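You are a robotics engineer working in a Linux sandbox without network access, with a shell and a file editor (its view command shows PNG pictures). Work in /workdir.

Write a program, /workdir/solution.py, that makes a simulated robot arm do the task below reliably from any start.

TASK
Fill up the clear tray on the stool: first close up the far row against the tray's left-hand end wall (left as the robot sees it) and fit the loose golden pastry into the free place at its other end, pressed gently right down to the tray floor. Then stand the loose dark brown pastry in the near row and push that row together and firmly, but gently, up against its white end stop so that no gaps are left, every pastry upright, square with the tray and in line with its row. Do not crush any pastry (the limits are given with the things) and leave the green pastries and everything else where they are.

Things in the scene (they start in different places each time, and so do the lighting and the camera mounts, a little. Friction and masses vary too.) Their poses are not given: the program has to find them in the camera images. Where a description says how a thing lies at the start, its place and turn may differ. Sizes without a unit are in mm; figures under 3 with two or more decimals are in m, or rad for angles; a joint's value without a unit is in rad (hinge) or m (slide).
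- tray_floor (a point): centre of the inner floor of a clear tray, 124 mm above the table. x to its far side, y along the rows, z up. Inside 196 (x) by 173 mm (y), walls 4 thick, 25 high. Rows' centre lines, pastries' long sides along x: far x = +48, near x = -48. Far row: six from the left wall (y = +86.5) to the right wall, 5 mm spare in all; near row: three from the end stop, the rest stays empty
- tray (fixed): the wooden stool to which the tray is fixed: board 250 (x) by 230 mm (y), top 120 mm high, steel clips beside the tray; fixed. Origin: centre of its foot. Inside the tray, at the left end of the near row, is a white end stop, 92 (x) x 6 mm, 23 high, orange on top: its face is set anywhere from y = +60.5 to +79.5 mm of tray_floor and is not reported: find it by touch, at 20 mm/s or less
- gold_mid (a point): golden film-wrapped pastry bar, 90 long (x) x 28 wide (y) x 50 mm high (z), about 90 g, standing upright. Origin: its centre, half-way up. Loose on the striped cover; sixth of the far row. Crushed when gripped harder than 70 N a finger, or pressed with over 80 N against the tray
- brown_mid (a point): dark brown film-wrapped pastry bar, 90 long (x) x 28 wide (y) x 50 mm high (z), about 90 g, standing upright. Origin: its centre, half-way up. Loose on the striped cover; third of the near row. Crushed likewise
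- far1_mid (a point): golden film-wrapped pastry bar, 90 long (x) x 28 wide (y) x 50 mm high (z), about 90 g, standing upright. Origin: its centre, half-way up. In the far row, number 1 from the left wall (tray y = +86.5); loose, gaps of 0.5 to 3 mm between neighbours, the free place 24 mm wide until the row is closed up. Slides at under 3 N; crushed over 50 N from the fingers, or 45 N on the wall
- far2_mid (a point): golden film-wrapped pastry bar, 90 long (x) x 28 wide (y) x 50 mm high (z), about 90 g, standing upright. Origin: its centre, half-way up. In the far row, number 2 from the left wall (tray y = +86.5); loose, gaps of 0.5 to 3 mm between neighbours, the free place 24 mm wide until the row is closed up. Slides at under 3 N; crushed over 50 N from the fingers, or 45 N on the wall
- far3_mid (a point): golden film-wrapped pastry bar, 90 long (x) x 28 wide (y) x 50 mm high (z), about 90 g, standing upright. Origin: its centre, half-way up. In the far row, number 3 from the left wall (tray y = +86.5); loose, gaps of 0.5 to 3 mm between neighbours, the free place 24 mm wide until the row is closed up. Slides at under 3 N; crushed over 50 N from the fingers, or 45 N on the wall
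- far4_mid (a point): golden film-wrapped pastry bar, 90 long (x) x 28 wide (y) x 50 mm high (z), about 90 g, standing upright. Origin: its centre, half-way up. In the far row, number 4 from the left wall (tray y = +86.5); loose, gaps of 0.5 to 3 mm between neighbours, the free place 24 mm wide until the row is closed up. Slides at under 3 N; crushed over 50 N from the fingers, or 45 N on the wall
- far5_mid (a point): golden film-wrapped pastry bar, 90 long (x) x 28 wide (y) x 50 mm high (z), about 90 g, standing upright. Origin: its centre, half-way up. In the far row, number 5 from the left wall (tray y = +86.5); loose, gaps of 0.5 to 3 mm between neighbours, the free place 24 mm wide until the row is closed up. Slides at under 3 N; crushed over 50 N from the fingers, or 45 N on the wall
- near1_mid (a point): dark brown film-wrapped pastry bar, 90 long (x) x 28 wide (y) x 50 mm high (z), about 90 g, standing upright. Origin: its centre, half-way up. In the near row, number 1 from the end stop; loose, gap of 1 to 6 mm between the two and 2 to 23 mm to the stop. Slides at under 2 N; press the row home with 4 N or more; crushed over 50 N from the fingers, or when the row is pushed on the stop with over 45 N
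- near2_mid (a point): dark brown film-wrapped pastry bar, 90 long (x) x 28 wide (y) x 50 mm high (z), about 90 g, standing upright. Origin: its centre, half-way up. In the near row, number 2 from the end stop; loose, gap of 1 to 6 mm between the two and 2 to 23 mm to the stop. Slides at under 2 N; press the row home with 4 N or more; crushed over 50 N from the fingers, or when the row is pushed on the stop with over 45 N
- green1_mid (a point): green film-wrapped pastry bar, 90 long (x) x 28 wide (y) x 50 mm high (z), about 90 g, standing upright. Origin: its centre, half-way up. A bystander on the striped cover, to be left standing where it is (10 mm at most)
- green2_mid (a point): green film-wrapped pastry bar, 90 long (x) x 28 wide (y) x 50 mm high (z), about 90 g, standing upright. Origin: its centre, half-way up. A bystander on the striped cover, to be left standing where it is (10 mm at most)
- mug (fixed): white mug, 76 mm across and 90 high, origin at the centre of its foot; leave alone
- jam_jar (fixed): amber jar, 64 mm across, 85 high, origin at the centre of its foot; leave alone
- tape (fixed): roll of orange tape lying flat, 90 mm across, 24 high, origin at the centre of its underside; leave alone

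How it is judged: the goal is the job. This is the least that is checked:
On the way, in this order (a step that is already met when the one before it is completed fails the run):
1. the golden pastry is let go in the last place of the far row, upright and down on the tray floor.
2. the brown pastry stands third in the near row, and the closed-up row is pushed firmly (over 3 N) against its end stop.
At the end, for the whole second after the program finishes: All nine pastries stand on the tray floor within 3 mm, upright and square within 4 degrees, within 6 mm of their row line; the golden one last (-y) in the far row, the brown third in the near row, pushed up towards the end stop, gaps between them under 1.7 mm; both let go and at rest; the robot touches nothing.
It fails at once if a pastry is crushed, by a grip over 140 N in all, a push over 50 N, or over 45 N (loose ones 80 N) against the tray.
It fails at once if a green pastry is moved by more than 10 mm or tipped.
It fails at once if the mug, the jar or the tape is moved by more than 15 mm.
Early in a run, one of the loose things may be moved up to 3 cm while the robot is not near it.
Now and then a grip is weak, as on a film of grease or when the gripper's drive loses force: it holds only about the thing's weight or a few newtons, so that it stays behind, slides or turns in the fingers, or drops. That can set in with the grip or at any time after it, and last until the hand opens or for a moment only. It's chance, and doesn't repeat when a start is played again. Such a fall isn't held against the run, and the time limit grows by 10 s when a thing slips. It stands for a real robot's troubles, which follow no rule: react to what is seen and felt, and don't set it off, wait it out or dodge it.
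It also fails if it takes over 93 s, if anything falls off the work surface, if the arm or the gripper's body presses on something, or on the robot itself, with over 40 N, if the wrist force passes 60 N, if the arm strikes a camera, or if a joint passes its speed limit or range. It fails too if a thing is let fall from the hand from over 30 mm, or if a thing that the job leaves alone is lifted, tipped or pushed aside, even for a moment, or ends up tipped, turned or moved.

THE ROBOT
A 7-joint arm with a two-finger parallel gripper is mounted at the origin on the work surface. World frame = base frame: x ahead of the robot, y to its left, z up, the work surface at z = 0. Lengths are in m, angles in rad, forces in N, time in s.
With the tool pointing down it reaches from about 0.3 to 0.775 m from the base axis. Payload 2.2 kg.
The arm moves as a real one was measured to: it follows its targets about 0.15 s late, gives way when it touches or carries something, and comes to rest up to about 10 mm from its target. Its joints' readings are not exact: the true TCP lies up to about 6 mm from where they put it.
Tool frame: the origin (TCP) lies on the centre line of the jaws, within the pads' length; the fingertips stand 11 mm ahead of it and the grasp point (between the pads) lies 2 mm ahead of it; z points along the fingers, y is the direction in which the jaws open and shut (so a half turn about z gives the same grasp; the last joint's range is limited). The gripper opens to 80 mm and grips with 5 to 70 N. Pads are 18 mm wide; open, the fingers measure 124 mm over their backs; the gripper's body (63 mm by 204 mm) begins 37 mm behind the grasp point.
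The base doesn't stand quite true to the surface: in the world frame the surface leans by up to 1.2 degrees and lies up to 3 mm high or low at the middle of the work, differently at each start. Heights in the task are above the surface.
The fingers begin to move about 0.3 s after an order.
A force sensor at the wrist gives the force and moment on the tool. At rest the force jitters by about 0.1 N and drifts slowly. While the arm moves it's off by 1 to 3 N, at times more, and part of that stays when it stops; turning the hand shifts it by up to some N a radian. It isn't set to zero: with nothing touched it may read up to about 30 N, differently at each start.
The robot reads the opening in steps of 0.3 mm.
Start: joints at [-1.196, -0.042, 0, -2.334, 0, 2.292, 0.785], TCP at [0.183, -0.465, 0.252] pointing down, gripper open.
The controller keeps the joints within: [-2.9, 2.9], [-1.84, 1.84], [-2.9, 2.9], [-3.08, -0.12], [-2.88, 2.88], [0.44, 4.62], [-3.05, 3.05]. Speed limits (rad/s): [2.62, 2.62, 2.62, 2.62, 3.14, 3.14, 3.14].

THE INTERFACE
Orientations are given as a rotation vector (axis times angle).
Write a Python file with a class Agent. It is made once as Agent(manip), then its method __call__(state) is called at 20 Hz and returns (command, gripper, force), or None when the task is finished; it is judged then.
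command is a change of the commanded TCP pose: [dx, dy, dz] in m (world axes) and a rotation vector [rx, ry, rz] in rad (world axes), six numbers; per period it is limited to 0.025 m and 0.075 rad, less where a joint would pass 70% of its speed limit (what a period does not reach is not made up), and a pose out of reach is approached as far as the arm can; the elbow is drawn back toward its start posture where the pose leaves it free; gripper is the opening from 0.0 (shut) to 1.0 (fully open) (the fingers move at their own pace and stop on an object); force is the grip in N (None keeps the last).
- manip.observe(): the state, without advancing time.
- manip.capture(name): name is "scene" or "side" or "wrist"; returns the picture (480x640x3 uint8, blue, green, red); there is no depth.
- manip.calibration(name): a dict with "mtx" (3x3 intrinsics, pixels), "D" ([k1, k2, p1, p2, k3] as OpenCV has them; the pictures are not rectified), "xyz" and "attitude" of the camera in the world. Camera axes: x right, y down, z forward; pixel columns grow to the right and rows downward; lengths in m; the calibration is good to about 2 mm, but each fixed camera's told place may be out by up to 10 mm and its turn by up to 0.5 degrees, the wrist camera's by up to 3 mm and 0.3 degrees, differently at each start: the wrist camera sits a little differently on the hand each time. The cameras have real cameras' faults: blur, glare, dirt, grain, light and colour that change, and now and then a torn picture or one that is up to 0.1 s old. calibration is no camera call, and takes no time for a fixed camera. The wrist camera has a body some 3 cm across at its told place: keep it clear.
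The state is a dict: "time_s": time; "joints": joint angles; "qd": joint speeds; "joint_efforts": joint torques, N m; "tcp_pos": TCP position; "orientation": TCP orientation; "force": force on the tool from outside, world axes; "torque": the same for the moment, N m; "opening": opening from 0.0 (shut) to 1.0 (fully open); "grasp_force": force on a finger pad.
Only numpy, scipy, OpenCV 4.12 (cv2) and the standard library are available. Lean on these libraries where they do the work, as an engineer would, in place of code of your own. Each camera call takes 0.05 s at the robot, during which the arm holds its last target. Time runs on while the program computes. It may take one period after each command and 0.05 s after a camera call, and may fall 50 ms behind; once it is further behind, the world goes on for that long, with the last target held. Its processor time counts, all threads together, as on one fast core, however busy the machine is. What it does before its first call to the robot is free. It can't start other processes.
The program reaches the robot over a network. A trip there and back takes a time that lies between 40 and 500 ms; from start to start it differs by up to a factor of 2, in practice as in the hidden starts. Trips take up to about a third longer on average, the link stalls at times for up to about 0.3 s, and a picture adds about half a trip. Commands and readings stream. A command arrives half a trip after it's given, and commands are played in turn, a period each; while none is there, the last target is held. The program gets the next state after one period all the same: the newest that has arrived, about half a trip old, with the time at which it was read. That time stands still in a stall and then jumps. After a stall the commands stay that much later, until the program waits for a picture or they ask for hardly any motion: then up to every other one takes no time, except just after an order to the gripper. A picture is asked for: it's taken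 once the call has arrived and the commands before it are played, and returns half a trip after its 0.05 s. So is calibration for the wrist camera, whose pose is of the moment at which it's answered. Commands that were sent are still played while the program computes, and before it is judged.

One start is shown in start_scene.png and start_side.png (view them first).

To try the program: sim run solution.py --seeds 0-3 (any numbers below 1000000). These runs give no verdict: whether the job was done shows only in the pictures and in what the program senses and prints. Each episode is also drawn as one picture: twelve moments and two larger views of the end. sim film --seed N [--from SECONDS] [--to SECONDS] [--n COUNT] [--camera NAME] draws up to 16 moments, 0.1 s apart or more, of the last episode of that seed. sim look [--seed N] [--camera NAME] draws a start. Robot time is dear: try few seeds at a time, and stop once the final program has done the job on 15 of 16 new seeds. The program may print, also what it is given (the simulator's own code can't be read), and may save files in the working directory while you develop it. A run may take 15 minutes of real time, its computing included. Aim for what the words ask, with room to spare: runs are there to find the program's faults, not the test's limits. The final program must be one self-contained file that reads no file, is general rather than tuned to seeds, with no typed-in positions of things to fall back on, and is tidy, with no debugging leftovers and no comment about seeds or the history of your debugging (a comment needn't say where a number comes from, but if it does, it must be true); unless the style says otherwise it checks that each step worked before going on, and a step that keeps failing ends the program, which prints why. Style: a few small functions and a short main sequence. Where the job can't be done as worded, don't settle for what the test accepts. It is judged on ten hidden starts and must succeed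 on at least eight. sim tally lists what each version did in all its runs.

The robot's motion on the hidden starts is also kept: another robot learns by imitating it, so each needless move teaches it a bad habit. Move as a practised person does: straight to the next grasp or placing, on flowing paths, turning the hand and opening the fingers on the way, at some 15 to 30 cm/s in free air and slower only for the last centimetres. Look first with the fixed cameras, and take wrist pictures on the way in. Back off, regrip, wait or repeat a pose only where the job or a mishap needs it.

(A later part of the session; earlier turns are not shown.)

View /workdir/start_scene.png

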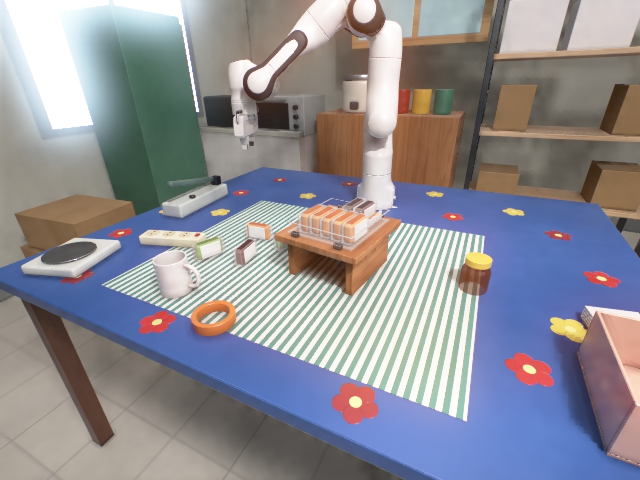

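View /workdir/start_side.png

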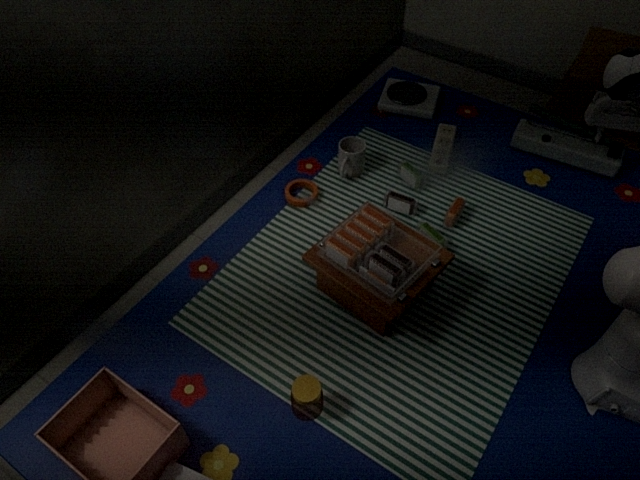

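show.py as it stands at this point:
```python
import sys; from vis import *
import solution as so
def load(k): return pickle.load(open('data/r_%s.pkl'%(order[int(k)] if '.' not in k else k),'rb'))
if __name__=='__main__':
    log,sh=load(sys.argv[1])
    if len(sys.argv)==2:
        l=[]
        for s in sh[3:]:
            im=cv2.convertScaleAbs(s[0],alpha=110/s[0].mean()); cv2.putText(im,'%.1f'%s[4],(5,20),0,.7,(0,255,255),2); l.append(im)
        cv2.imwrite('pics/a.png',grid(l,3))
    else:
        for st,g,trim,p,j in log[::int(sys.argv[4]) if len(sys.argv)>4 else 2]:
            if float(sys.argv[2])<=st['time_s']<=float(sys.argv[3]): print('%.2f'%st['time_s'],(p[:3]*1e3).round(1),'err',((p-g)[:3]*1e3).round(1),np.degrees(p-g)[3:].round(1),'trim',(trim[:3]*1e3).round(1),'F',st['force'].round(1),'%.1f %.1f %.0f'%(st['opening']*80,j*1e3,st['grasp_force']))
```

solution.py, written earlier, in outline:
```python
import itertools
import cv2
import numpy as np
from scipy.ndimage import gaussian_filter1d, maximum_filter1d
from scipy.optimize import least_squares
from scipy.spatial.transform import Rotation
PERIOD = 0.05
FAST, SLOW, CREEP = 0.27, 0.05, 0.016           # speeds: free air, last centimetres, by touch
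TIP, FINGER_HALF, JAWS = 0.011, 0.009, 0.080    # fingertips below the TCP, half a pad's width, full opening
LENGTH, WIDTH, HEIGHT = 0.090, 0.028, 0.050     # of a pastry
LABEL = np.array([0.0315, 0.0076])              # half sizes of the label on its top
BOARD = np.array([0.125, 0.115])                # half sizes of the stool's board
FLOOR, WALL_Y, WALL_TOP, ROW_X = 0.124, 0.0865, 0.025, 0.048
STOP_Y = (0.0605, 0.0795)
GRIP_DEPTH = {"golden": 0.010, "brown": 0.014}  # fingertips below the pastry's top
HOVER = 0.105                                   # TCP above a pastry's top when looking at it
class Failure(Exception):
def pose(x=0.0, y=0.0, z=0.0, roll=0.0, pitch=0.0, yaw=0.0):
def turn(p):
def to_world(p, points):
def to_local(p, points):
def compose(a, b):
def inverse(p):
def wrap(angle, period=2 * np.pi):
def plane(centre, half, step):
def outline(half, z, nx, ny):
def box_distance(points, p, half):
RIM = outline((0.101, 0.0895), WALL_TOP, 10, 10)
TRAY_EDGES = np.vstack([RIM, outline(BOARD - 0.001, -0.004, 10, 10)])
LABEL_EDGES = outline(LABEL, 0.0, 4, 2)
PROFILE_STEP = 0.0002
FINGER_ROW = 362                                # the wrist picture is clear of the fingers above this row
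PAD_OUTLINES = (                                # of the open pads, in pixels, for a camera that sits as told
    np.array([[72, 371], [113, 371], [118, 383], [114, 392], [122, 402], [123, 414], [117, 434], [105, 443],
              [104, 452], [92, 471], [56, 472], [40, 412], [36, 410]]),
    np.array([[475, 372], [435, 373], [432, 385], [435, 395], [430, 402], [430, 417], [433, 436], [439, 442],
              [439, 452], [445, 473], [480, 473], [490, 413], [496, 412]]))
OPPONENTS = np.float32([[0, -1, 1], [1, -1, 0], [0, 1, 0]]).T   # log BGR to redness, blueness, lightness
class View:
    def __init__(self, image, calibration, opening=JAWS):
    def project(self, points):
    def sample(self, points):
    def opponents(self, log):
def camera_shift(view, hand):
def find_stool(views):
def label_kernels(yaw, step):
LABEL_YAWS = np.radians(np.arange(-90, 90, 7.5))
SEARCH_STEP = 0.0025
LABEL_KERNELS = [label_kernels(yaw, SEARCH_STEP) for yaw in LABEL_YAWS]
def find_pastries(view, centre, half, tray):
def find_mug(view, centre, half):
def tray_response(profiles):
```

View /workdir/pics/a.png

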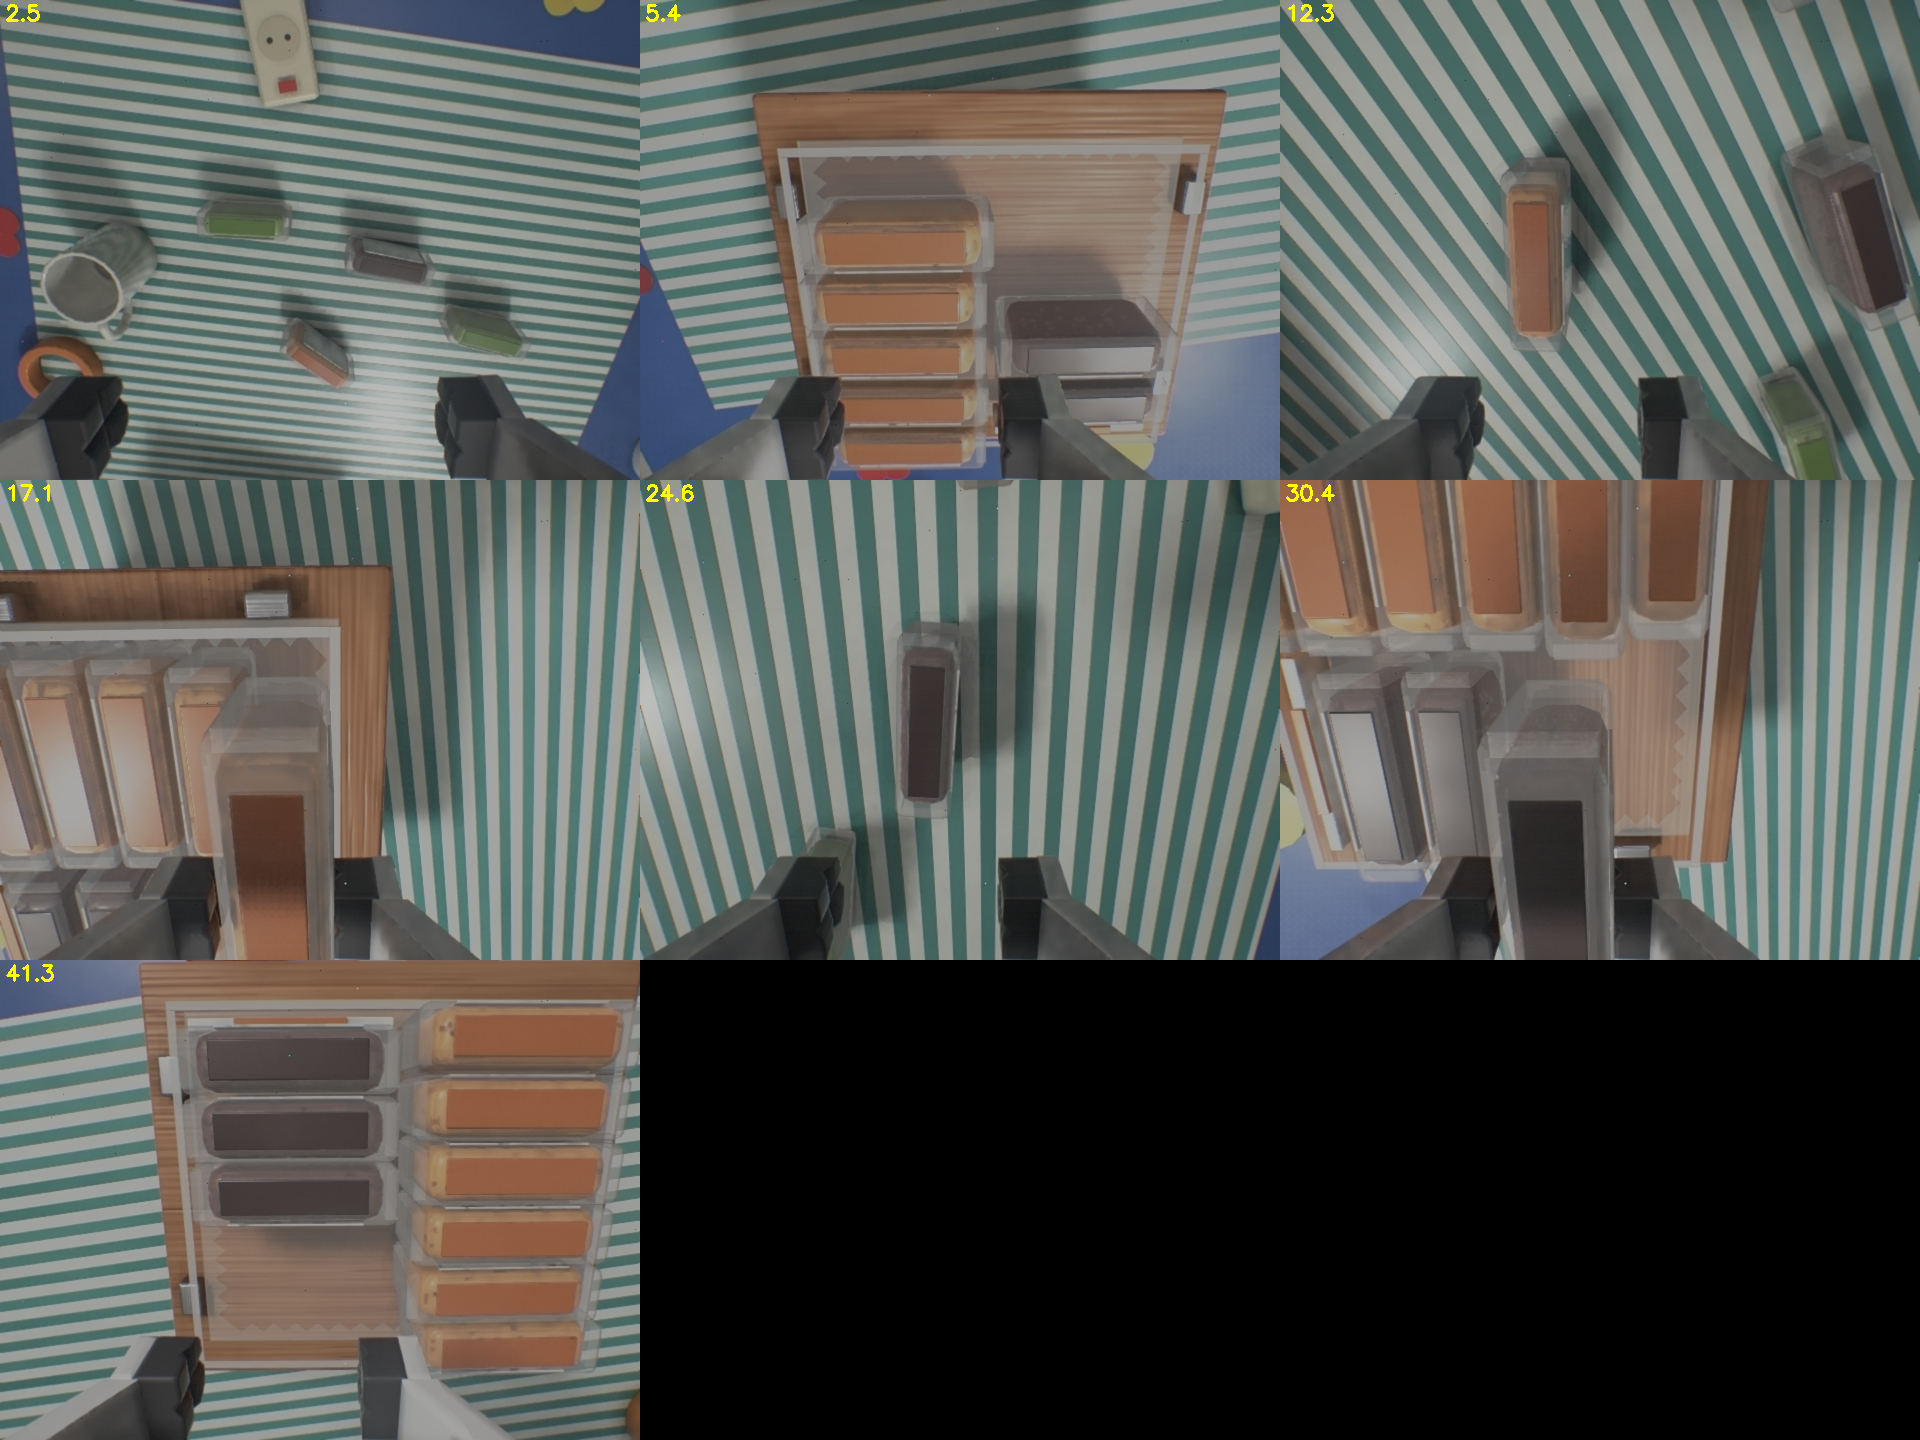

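```bash
cd /workdir; cat > geo.py <<'E'
from show import *; from solution import *
import sys
for key in sys.argv[1:]:
    log,sh=load(key); V=[View(*s[:3]) for s in sh]
    t0=find_stool(V[:2]); tray,q=fit_tray(V[4],t0); print(key,'tray',tray[:3]*1e3,np.degrees(tray[3:]),q)
    def labels(v,tr,L):
        for x,y in L:
            p,q=fit_label(v,compose(tr,pose(x,y,.05)),.006,.003); print('     ',to_local(tr,p[:3])*1e3,'%.1f %.2f'%(np.degrees(p[5]-tr[5]),q))
    labels(V[4],tray,[(.048,-.0485),(.048,-.018),(.048,.012),(-.048,.012)])
    for k,v in enumerate(V[5:],5):
        if box_distance(sh[k][3][:3],tray,BOARD)>0: continue
        t,q=fit_outline(v,TRAY_EDGES,tray_response,tray,(.006,.006,.004,0,0,.02),(.005,.005,.002,.002,.002,.005),(1,.3)); print('  view',k,to_local(tray,t[:3])*1e3,np.degrees(t-tray)[3:],'%.2f'%q)
    labels(V[-1],t,[(.048,.0725-.028*i) for i in range(6)]+[(-.048,y) for y in (.067,.039,.011)])
E
python3 geo.py 0
```

```text
0 tray [562.5  257.72 129.74] [-0.28 -0.45 -8.39] 0.4278122230812355
      [ 45.77 -49.86  50.59] 0.3 0.40
      [ 49.39 -18.56  50.51] 0.3 0.38
      [49.2  12.1  48.94] -0.1 0.28
      [-49.6   14.23  47.05] 0.4 0.64
  view 6 [-2.39  0.24  2.65] [-0.03 -0.03  0.19] 0.33
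  view 8 [ 4.44  5.09 -0.81] [ 0.07 -0.    0.27] 0.27
  view 9 [-2.76 -0.02  1.14] [ 0.07 -0.02  0.24] 0.45
      [50.14 72.35 49.81] -0.2 0.45
      [47.39 44.78 52.42] -0.5 0.49
      [49.25 16.21 50.85] -0.1 0.45
      [ 48.26 -10.9   52.42] -0.3 0.50
      [ 48.01 -40.24  50.92] 0.4 0.41
      [ 41.99 -73.48  50.03] -8.6 0.00
      [-47.3   63.76  52.51] -0.3 0.57
      [-47.24  35.42  50.52] 0.4 0.59
      [-46.52   7.62  50.3 ] -0.5 0.65
```

```bash
cd /workdir; cat > ov.py <<'E'
from show import *; from solution import *
log,sh=load(sys.argv[1]); V=[View(*s[:3]) for s in sh]
t0=find_stool(V[:2]); tray,q=fit_tray(V[4],t0); out=[]
for k,v in enumerate(V[4:],4):
    if box_distance(sh[k][3][:3],tray,BOARD)>0: continue
    im=cv2.resize(cv2.convertScaleAbs(sh[k][0],alpha=120/sh[k][0].mean()),None,fx=1.5,fy=1.5)
    E=np.vstack([TRAY_EDGES]+[LABEL_EDGES+[.048,.0725-.028*i,.05] for i in range(6)])
    for e in E: uv=(v.project(to_world(tray,e))*1.5+.75).astype(int); cv2.line(im,tuple(uv[0]),tuple(uv[1]),(255,0,0))
    out.append(im)
cv2.imwrite('pics/a.png',grid(out,2))
E
python3 ov.py 0
```

View /workdir/pics/a.png

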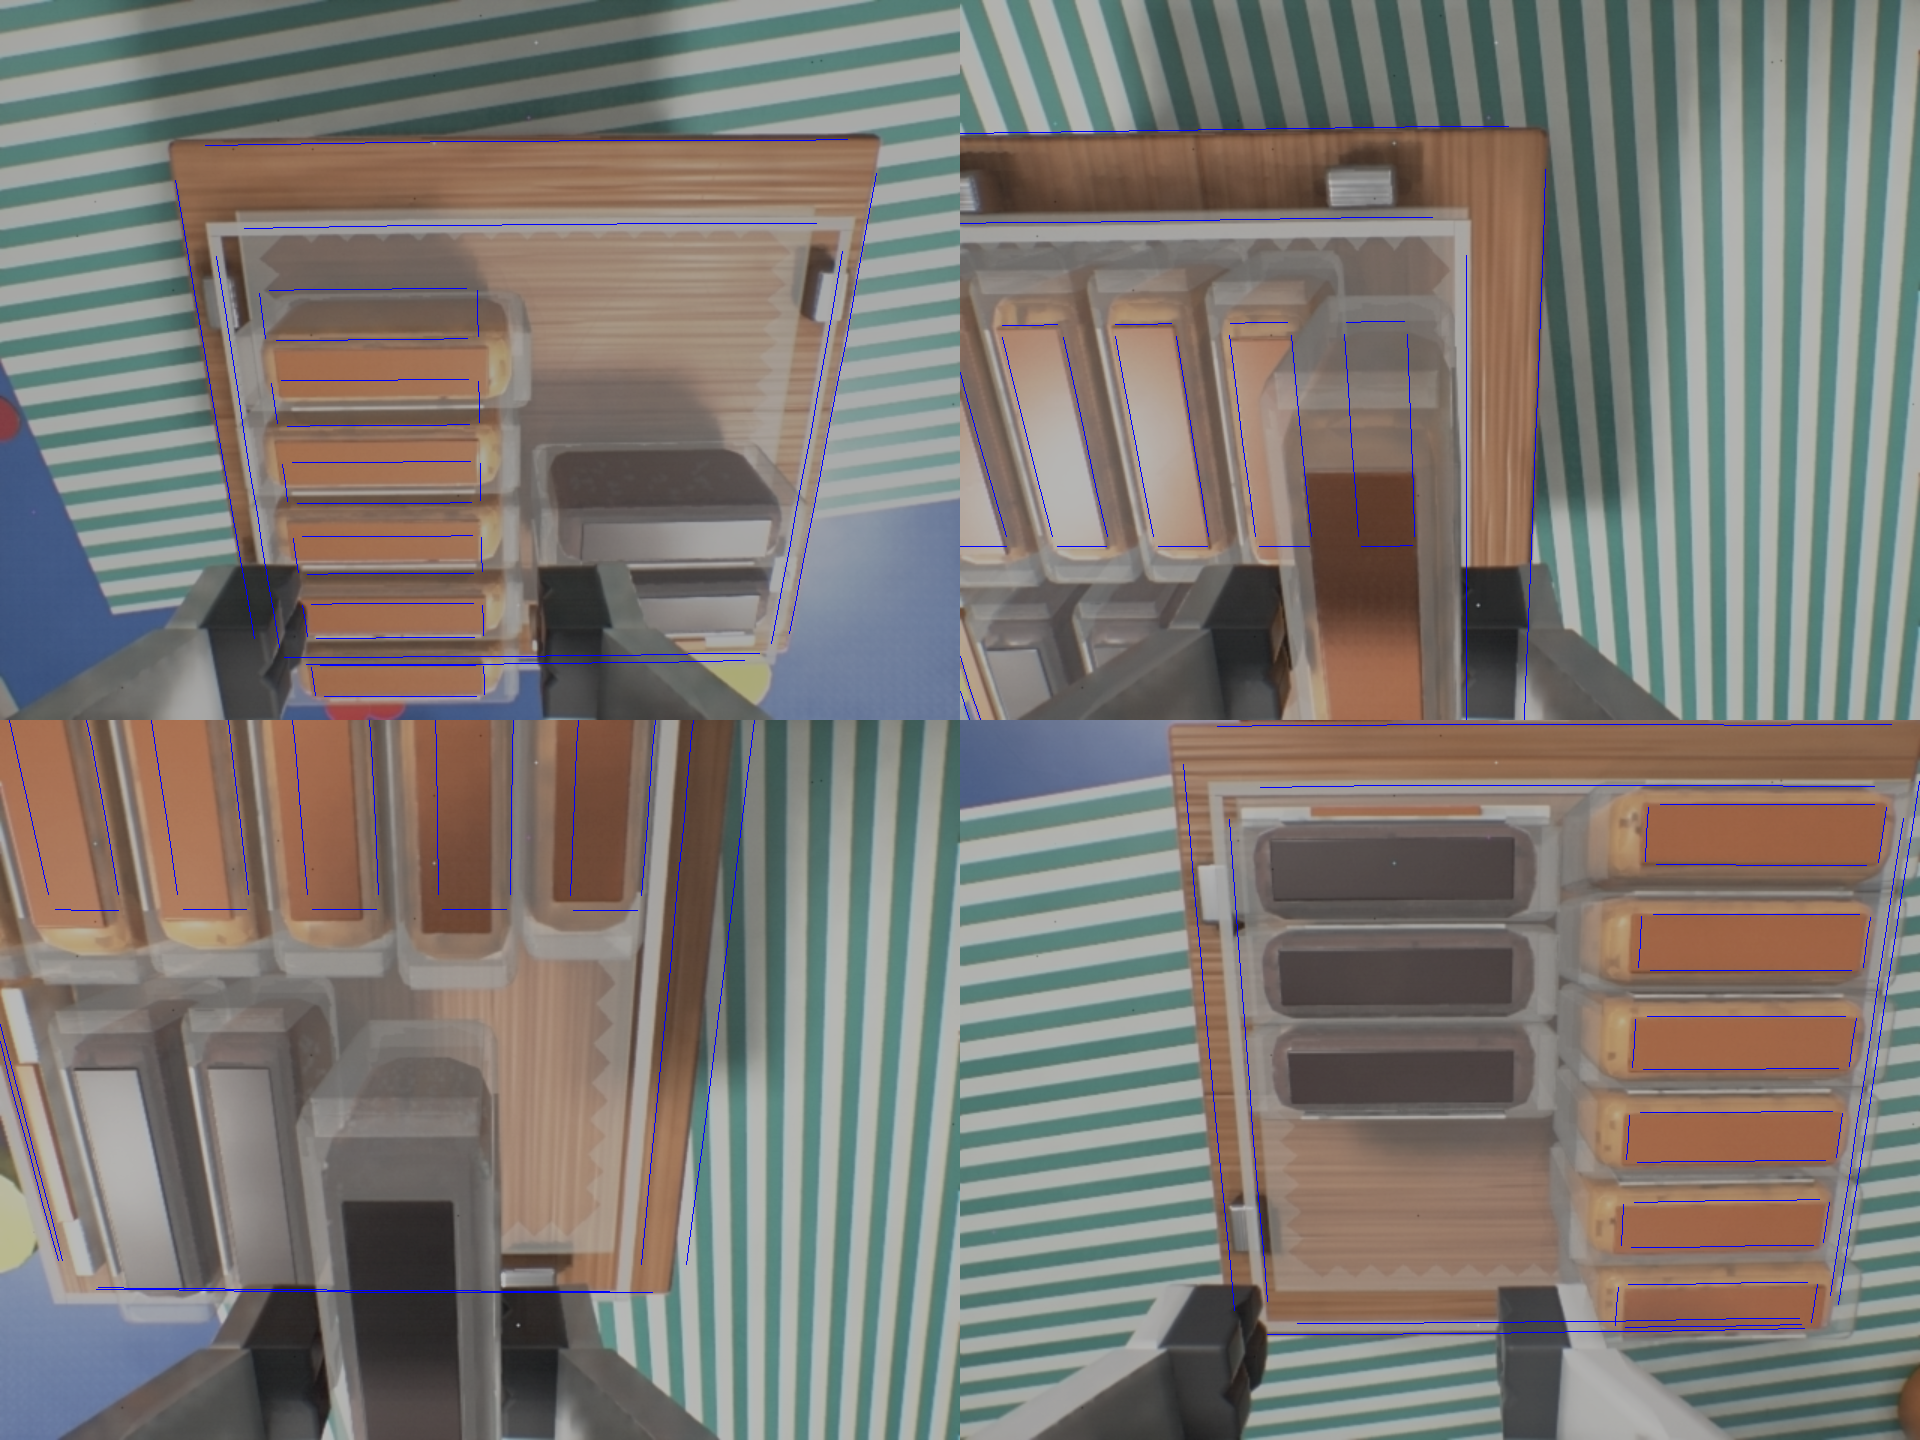

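```bash
cd /workdir; python3 show.py 0 29.6 33 1 | head -50; python3 -c "
from show import *
log,sh=load('0')
for s in sh[3:]: 
  i=np.argmin([abs(l[0]['time_s']-s[4]) for l in log]); print(s[4],s[3][:3]*1e3,log[i][0]['joints'])"
```

```text
29.63 [506.5 190.9 264.4] err [ -2.4 -37.1  18.1] [ 0.5  0.1 -0.4] trim [6.1 2.4 4.5] F [  2.5  13.1 -24.6] 27.6 0.0 30
29.68 [508.7 202.6 262.9] err [ -0.2 -25.5  16.6] [ 0.5  0.  -0.4] trim [6.1 3.5 3.8] F [  2.4  13.3 -23.8] 27.6 0.0 30
29.73 [510.3 212.2 260.8] err [  1.4 -15.9  14.5] [ 0.4  0.  -0.3] trim [6.  4.8 2.9] F [  2.7  13.8 -23.3] 27.6 0.0 30
29.78 [511.1 219.4 258. ] err [ 2.2 -8.7 11.7] [ 0.2  0.  -0.3] trim [5.8 5.7 1.8] F [  2.8  14.5 -22.5] 27.6 0.0 30
29.83 [511.7 224.3 254.8] err [ 2.8 -3.8  8.5] [ 0.1  0.  -0.2] trim [5.5 6.1 1. ] F [  3.4  13.7 -23.5] 27.6 0.0 30
29.88 [510.7 234.6 242.8] err [ 1.9  6.6 -3.4] [-0.1  0.2  0.3] trim [5.3 5.4 1.4] F [  3.3  12.9 -23.9] 27.6 0.0 30
30.41 [510.8 234.5 242.7] err [ 1.9  6.4 -3. ] [-0.1  0.2  0.3] trim [5.1 4.8 1.7] F [  3.   11.9 -23.3] 27.6 0.0 30
30.46 [511.1 234.2 242.8] err [ 2.2  6.2 -1.8] [-0.1  0.2  0.2] trim [4.9 4.1 2. ] F [  2.9  11.8 -23.3] 27.6 0.0 30
30.51 [511.2 234.  242.9] err [2.3 6.  0.3] [-0.1  0.2  0.2] trim [4.7 3.5 2.4] F [  2.9  12.  -23.3] 27.6 0.0 30
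30.56 [511.4 233.7 242.9] err [2.5 5.7 3.3] [-0.1  0.2  0.2] trim [4.4 3.  2.7] F [  2.8  11.9 -23.2] 27.6 0.0 30
30.61 [511.6 233.3 242.9] err [2.7 5.3 7.1] [-0.1  0.2  0.1] trim [4.1 2.5 3. ] F [  2.8  12.  -23.3] 27.6 0.0 30
30.66 [511.9 232.8 242.8] err [ 2.9  4.9 11.6] [-0.1  0.2  0.1] trim [3.8 2.  3.2] F [  2.8  12.  -23.1] 27.6 0.0 30
30.71 [512.2 232.4 242.6] err [ 3.2  4.5 16.3] [-0.1  0.1  0. ] trim [3.5 1.6 3.3] F [  2.7  12.2 -22.8] 27.6 0.0 30
30.76 [512.5 232.  241.7] err [ 3.4  4.  20.3] [-0.1  0.1 -0. ] trim [3.2 1.2 3.3] F [  2.8  12.4 -22.4] 27.6 0.0 30
30.81 [512.5 231.5 239.6] err [ 3.4  3.6 23.1] [-0.1  0.  -0.1] trim [2.9 0.9 3.3] F [  2.8  12.2 -22.5] 27.6 0.0 30
30.86 [512.2 230.9 236.4] err [ 3.1  3.  24.3] [-0.  -0.  -0.1] trim [2.6 0.6 3.3] F [  2.5  12.5 -22.6] 27.6 0.0 30
30.91 [511.8 230.3 232.2] err [ 2.7  2.4 24.1] [-0.  -0.1 -0.1] trim [2.4 0.5 3.2] F [  2.9  11.8 -22.7] 27.6 0.0 30
30.96 [511.4 229.6 227.4] err [ 2.2  1.8 22.8] [ 0.  -0.1 -0.1] trim [2.2 0.3 3.2] F [  2.4  11.8 -22.2] 27.6 0.0 30
31.01 [511.6 229.4 223.7] err [2.5 1.6 0.8] [ 0.1 -0.3 -0.1] trim [1.9 0.2 3.2] F [ -1.1  12.3 -12.9] 27.6 0.0 30
31.06 [511.9 229.7 222.5] err [2.8 1.9 0.4] [ 0.2 -0.5 -0.1] trim [ 1.6 -0.   3.2] F [ -1.3  11.8 -10.9] 27.6 0.0 30
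31.11 [512.  229.9 222. ] err [2.8 2.1 0. ] [ 0.3 -0.6 -0. ] trim [ 1.4 -0.2  3.2] F [ -1.5  12.1 -10.1] 27.6 34.0 30
31.16 [511.7 230.1 221.4] err [ 2.5  2.3 -0.5] [ 0.3 -0.7 -0. ] trim [ 1.1 -0.5  3.3] F [ -0.5  12.  -13.7] 27.6 34.0 30
31.21 [512.  230.  221.9] err [ 2.8  2.2 -0. ] [ 0.3 -0.8 -0. ] trim [ 0.8 -0.7  3.3] F [  2.2  12.8 -18.9] 27.6 34.0 30
31.26 [512.2 229.6 221.9] err [ 3.   1.8 -0. ] [ 0.2 -0.8 -0.1] trim [ 0.5 -0.9  3.3] F [  1.4  13.1 -18.8] 27.6 34.0 30
31.31 [512.3 229.4 221.9] err [ 3.1  1.6 -0.1] [ 0.2 -0.8 -0.1] trim [ 0.2 -1.   3.3] F [  1.5  13.1 -17.9] 27.6 34.0 30
31.36 [512.3 229.4 221.8] err [ 3.1  1.6 -0.1] [ 0.2 -0.8 -0.1] trim [-0.1 -1.2  3.3] F [  1.3  12.9 -17.4] 27.6 34.0 30
31.41 [512.3 229.4 221.8] err [ 3.1  1.6 -0.2] [ 0.2 -0.8 -0.1] trim [-0.4 -1.3  3.3] F [  1.1  12.9 -16.9] 27.6 34.0 30
31.46 [512.3 229.4 221.8] err [ 3.1  1.6 -0.2] [ 0.2 -0.8 -0.1] trim [-0.7 -1.5  3.3] F [  2.  13. -19.] 27.9 34.0 7
31.51 [512.1 228.9 221.3] err [ 2.9  1.1 -0.7] [ 0.1 -0.8 -0.1] trim [-1.  -1.6  3.4] F [  2.6  12.5 -22.1] 30.3 34.0 0
31.56 [511.8 227.9 220.5] err [ 2.6  0.1 -1.3] [ 0.  -0.7 -0.2] trim [-1.3 -1.6  3.5] F [  2.8  12.  -22.5] 32.7 34.0 0
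31.61 [511.6 226.9 219.9] err [ 2.4 -0.9 -1.2] [-0.1 -0.7 -0.2] trim [-1.5 -1.5  3.8] F [  2.8  12.  -22.5] 33.6 34.0 0
31.66 [511.6 226.3 219.5] err [ 2.4 -1.5 -0.1] [-0.1 -0.6 -0.3] trim [-1.8 -1.4  4. ] F [  3.   12.1 -22.7] 33.9 34.0 0
31.71 [511.6 225.9 219.4] err [ 2.4 -1.9  2.1] [-0.1 -0.6 -0.3] trim [-2.  -1.2  4.2] F [  2.8  12.  -22.6] 33.9 34.0 0
31.76 [511.6 226.  219.4] err [ 2.4 -1.8  5.1] [-0.2 -0.7 -0.3] trim [-2.2 -1.   4.5] F [  2.9  12.2 -22.4] 33.9 34.0 0
31.81 [511.5 226.1 219.3] err [ 2.3 -1.7  8. ] [-0.2 -0.7 -0.3] trim [-2.5 -0.8  4.7] F [  3.   12.2 -22.3] 33.9 34.0 0
31.86 [511.2 226.3 219.1] err [ 2.  -1.5 10.2] [-0.2 -0.7 -0.3] trim [-2.7 -0.7  4.8] F [  3.   12.4 -22.2] 33.9 34.0 0
31.91 [510.7 226.4 218.6] err [ 1.5 -1.5 11.3] [-0.3 -0.6 -0.2] trim [-2.8 -0.6  4.9] F [  3.1  12.1 -22.4] 33.9 34.0 0
31.96 [509.9 226.3 217.5] err [ 0.7 -1.6 11.1] [-0.4 -0.5 -0.2] trim [-2.9 -0.4  4.8] F [  2.8  12.4 -22.3] 33.9 34.0 0
32.01 [508.9 226.  215.9] err [-0.3 -1.8  9.6] [-0.5 -0.3 -0.2] trim [-2.8 -0.2  4.8] F [  2.6  12.5 -22. ] 33.9 34.0 0
32.06 [507.8 225.8 214. ] err [-1.3 -2.   7.7] [-0.6 -0.2 -0.1] trim [-2.7 -0.1  4.6] F [  2.8  12.7 -22. ] 33.9 34.0 0
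32.11 [507.  225.6 212. ] err [-2.2 -2.2  5.7] [-0.7  0.  -0.2] trim [-2.5  0.2  4.4] F [  2.8  12.4 -22.5] 33.9 40.0 0
32.16 [506.4 225.4 210.2] err [-2.8 -2.3  3.9] [-0.8  0.2 -0.5] trim [-2.2  0.4  4.2] F [  2.8  12.4 -22.2] 33.9 40.0 0
32.21 [506.1 225.3 209. ] err [-3.  -2.2  2.7] [-0.9  0.3 -1.1] trim [-1.9  0.7  4. ] F [  3.2  12.3 -22.4] 33.9 40.0 0
32.26 [505.9 225.2 208.1] err [-3.1 -1.8  1.8] [-1.   0.5 -2.4] trim [-1.6  0.9  3.8] F [  3.1  12.4 -22.6] 33.9 40.0 0
32.31 [505.8 225.1 207.6] err [-3.1 -1.2  1.3] [-1.   0.6 -4.3] trim [-1.3  1.2  3.7] F [  3.3  12.2 -22.7] 33.9 40.0 0
32.36 [505.8 225.  207.3] err [-3.  -0.5  1. ] [-1.   0.7 -6.7] trim [-0.9  1.5  3.6] F [  2.9  12.5 -22.4] 33.9 40.0 0
32.41 [505.9 224.7 207.3] err [-2.7  0.2  1. ] [-1.   0.9 -9.1] trim [-0.6  1.7  3.5] F [  2.5  12.9 -22.2] 33.9 40.0 0
32.46 [506.5 224.1 207.4] err [-2.   0.7  1. ] [ -1.    1.  -11.3] trim [-0.4  2.   3.4] F [  2.2  12.7 -22. ] 34.2 40.0 0
32.51 [507.3 223.1 207.5] err [-1.   0.8  1.1] [ -0.8   1.2 -13.2] trim [-0.3  2.2  3.3] F [  2.8  12.7 -22.7] 36.8 40.0 0
32.56 [508.4 222.  207.6] err [0.3 0.8 1.2] [ -0.7   1.2 -14.6] trim [-0.3  2.4  3.3] F [  2.4  12.3 -22.3] 38.9 40.0 0
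2.5417 [ 540.67 -326.14  369.1 ] [-0.75  0.24  0.23 -1.66 -0.06  1.89  1.73]
5.3583 [580.   212.28 283.06] [ 0.03  0.26  0.34 -1.87 -0.1   2.12  2.93]
12.3333 [ 514.64 -116.16  154.19] [-0.21  0.21 -0.01 -2.31  0.01  2.53  1.09]
17.0833 [597.04 179.32 249.07] [ 0.14  0.3   0.16 -1.88 -0.07  2.19  1.28]
24.6 [ 451.03 -240.35  153.26] [-0.27  0.18 -0.22 -2.36  0.06  2.54  0.27]
30.3583 [510.73 234.64 242.78] [ 0.2   0.15  0.24 -2.12 -0.06  2.27  1.4 ]
41.275 [511.09 248.49 272.27] [ 0.38  0.09  0.06 -2.13  0.09  2.29 -0.26]
```

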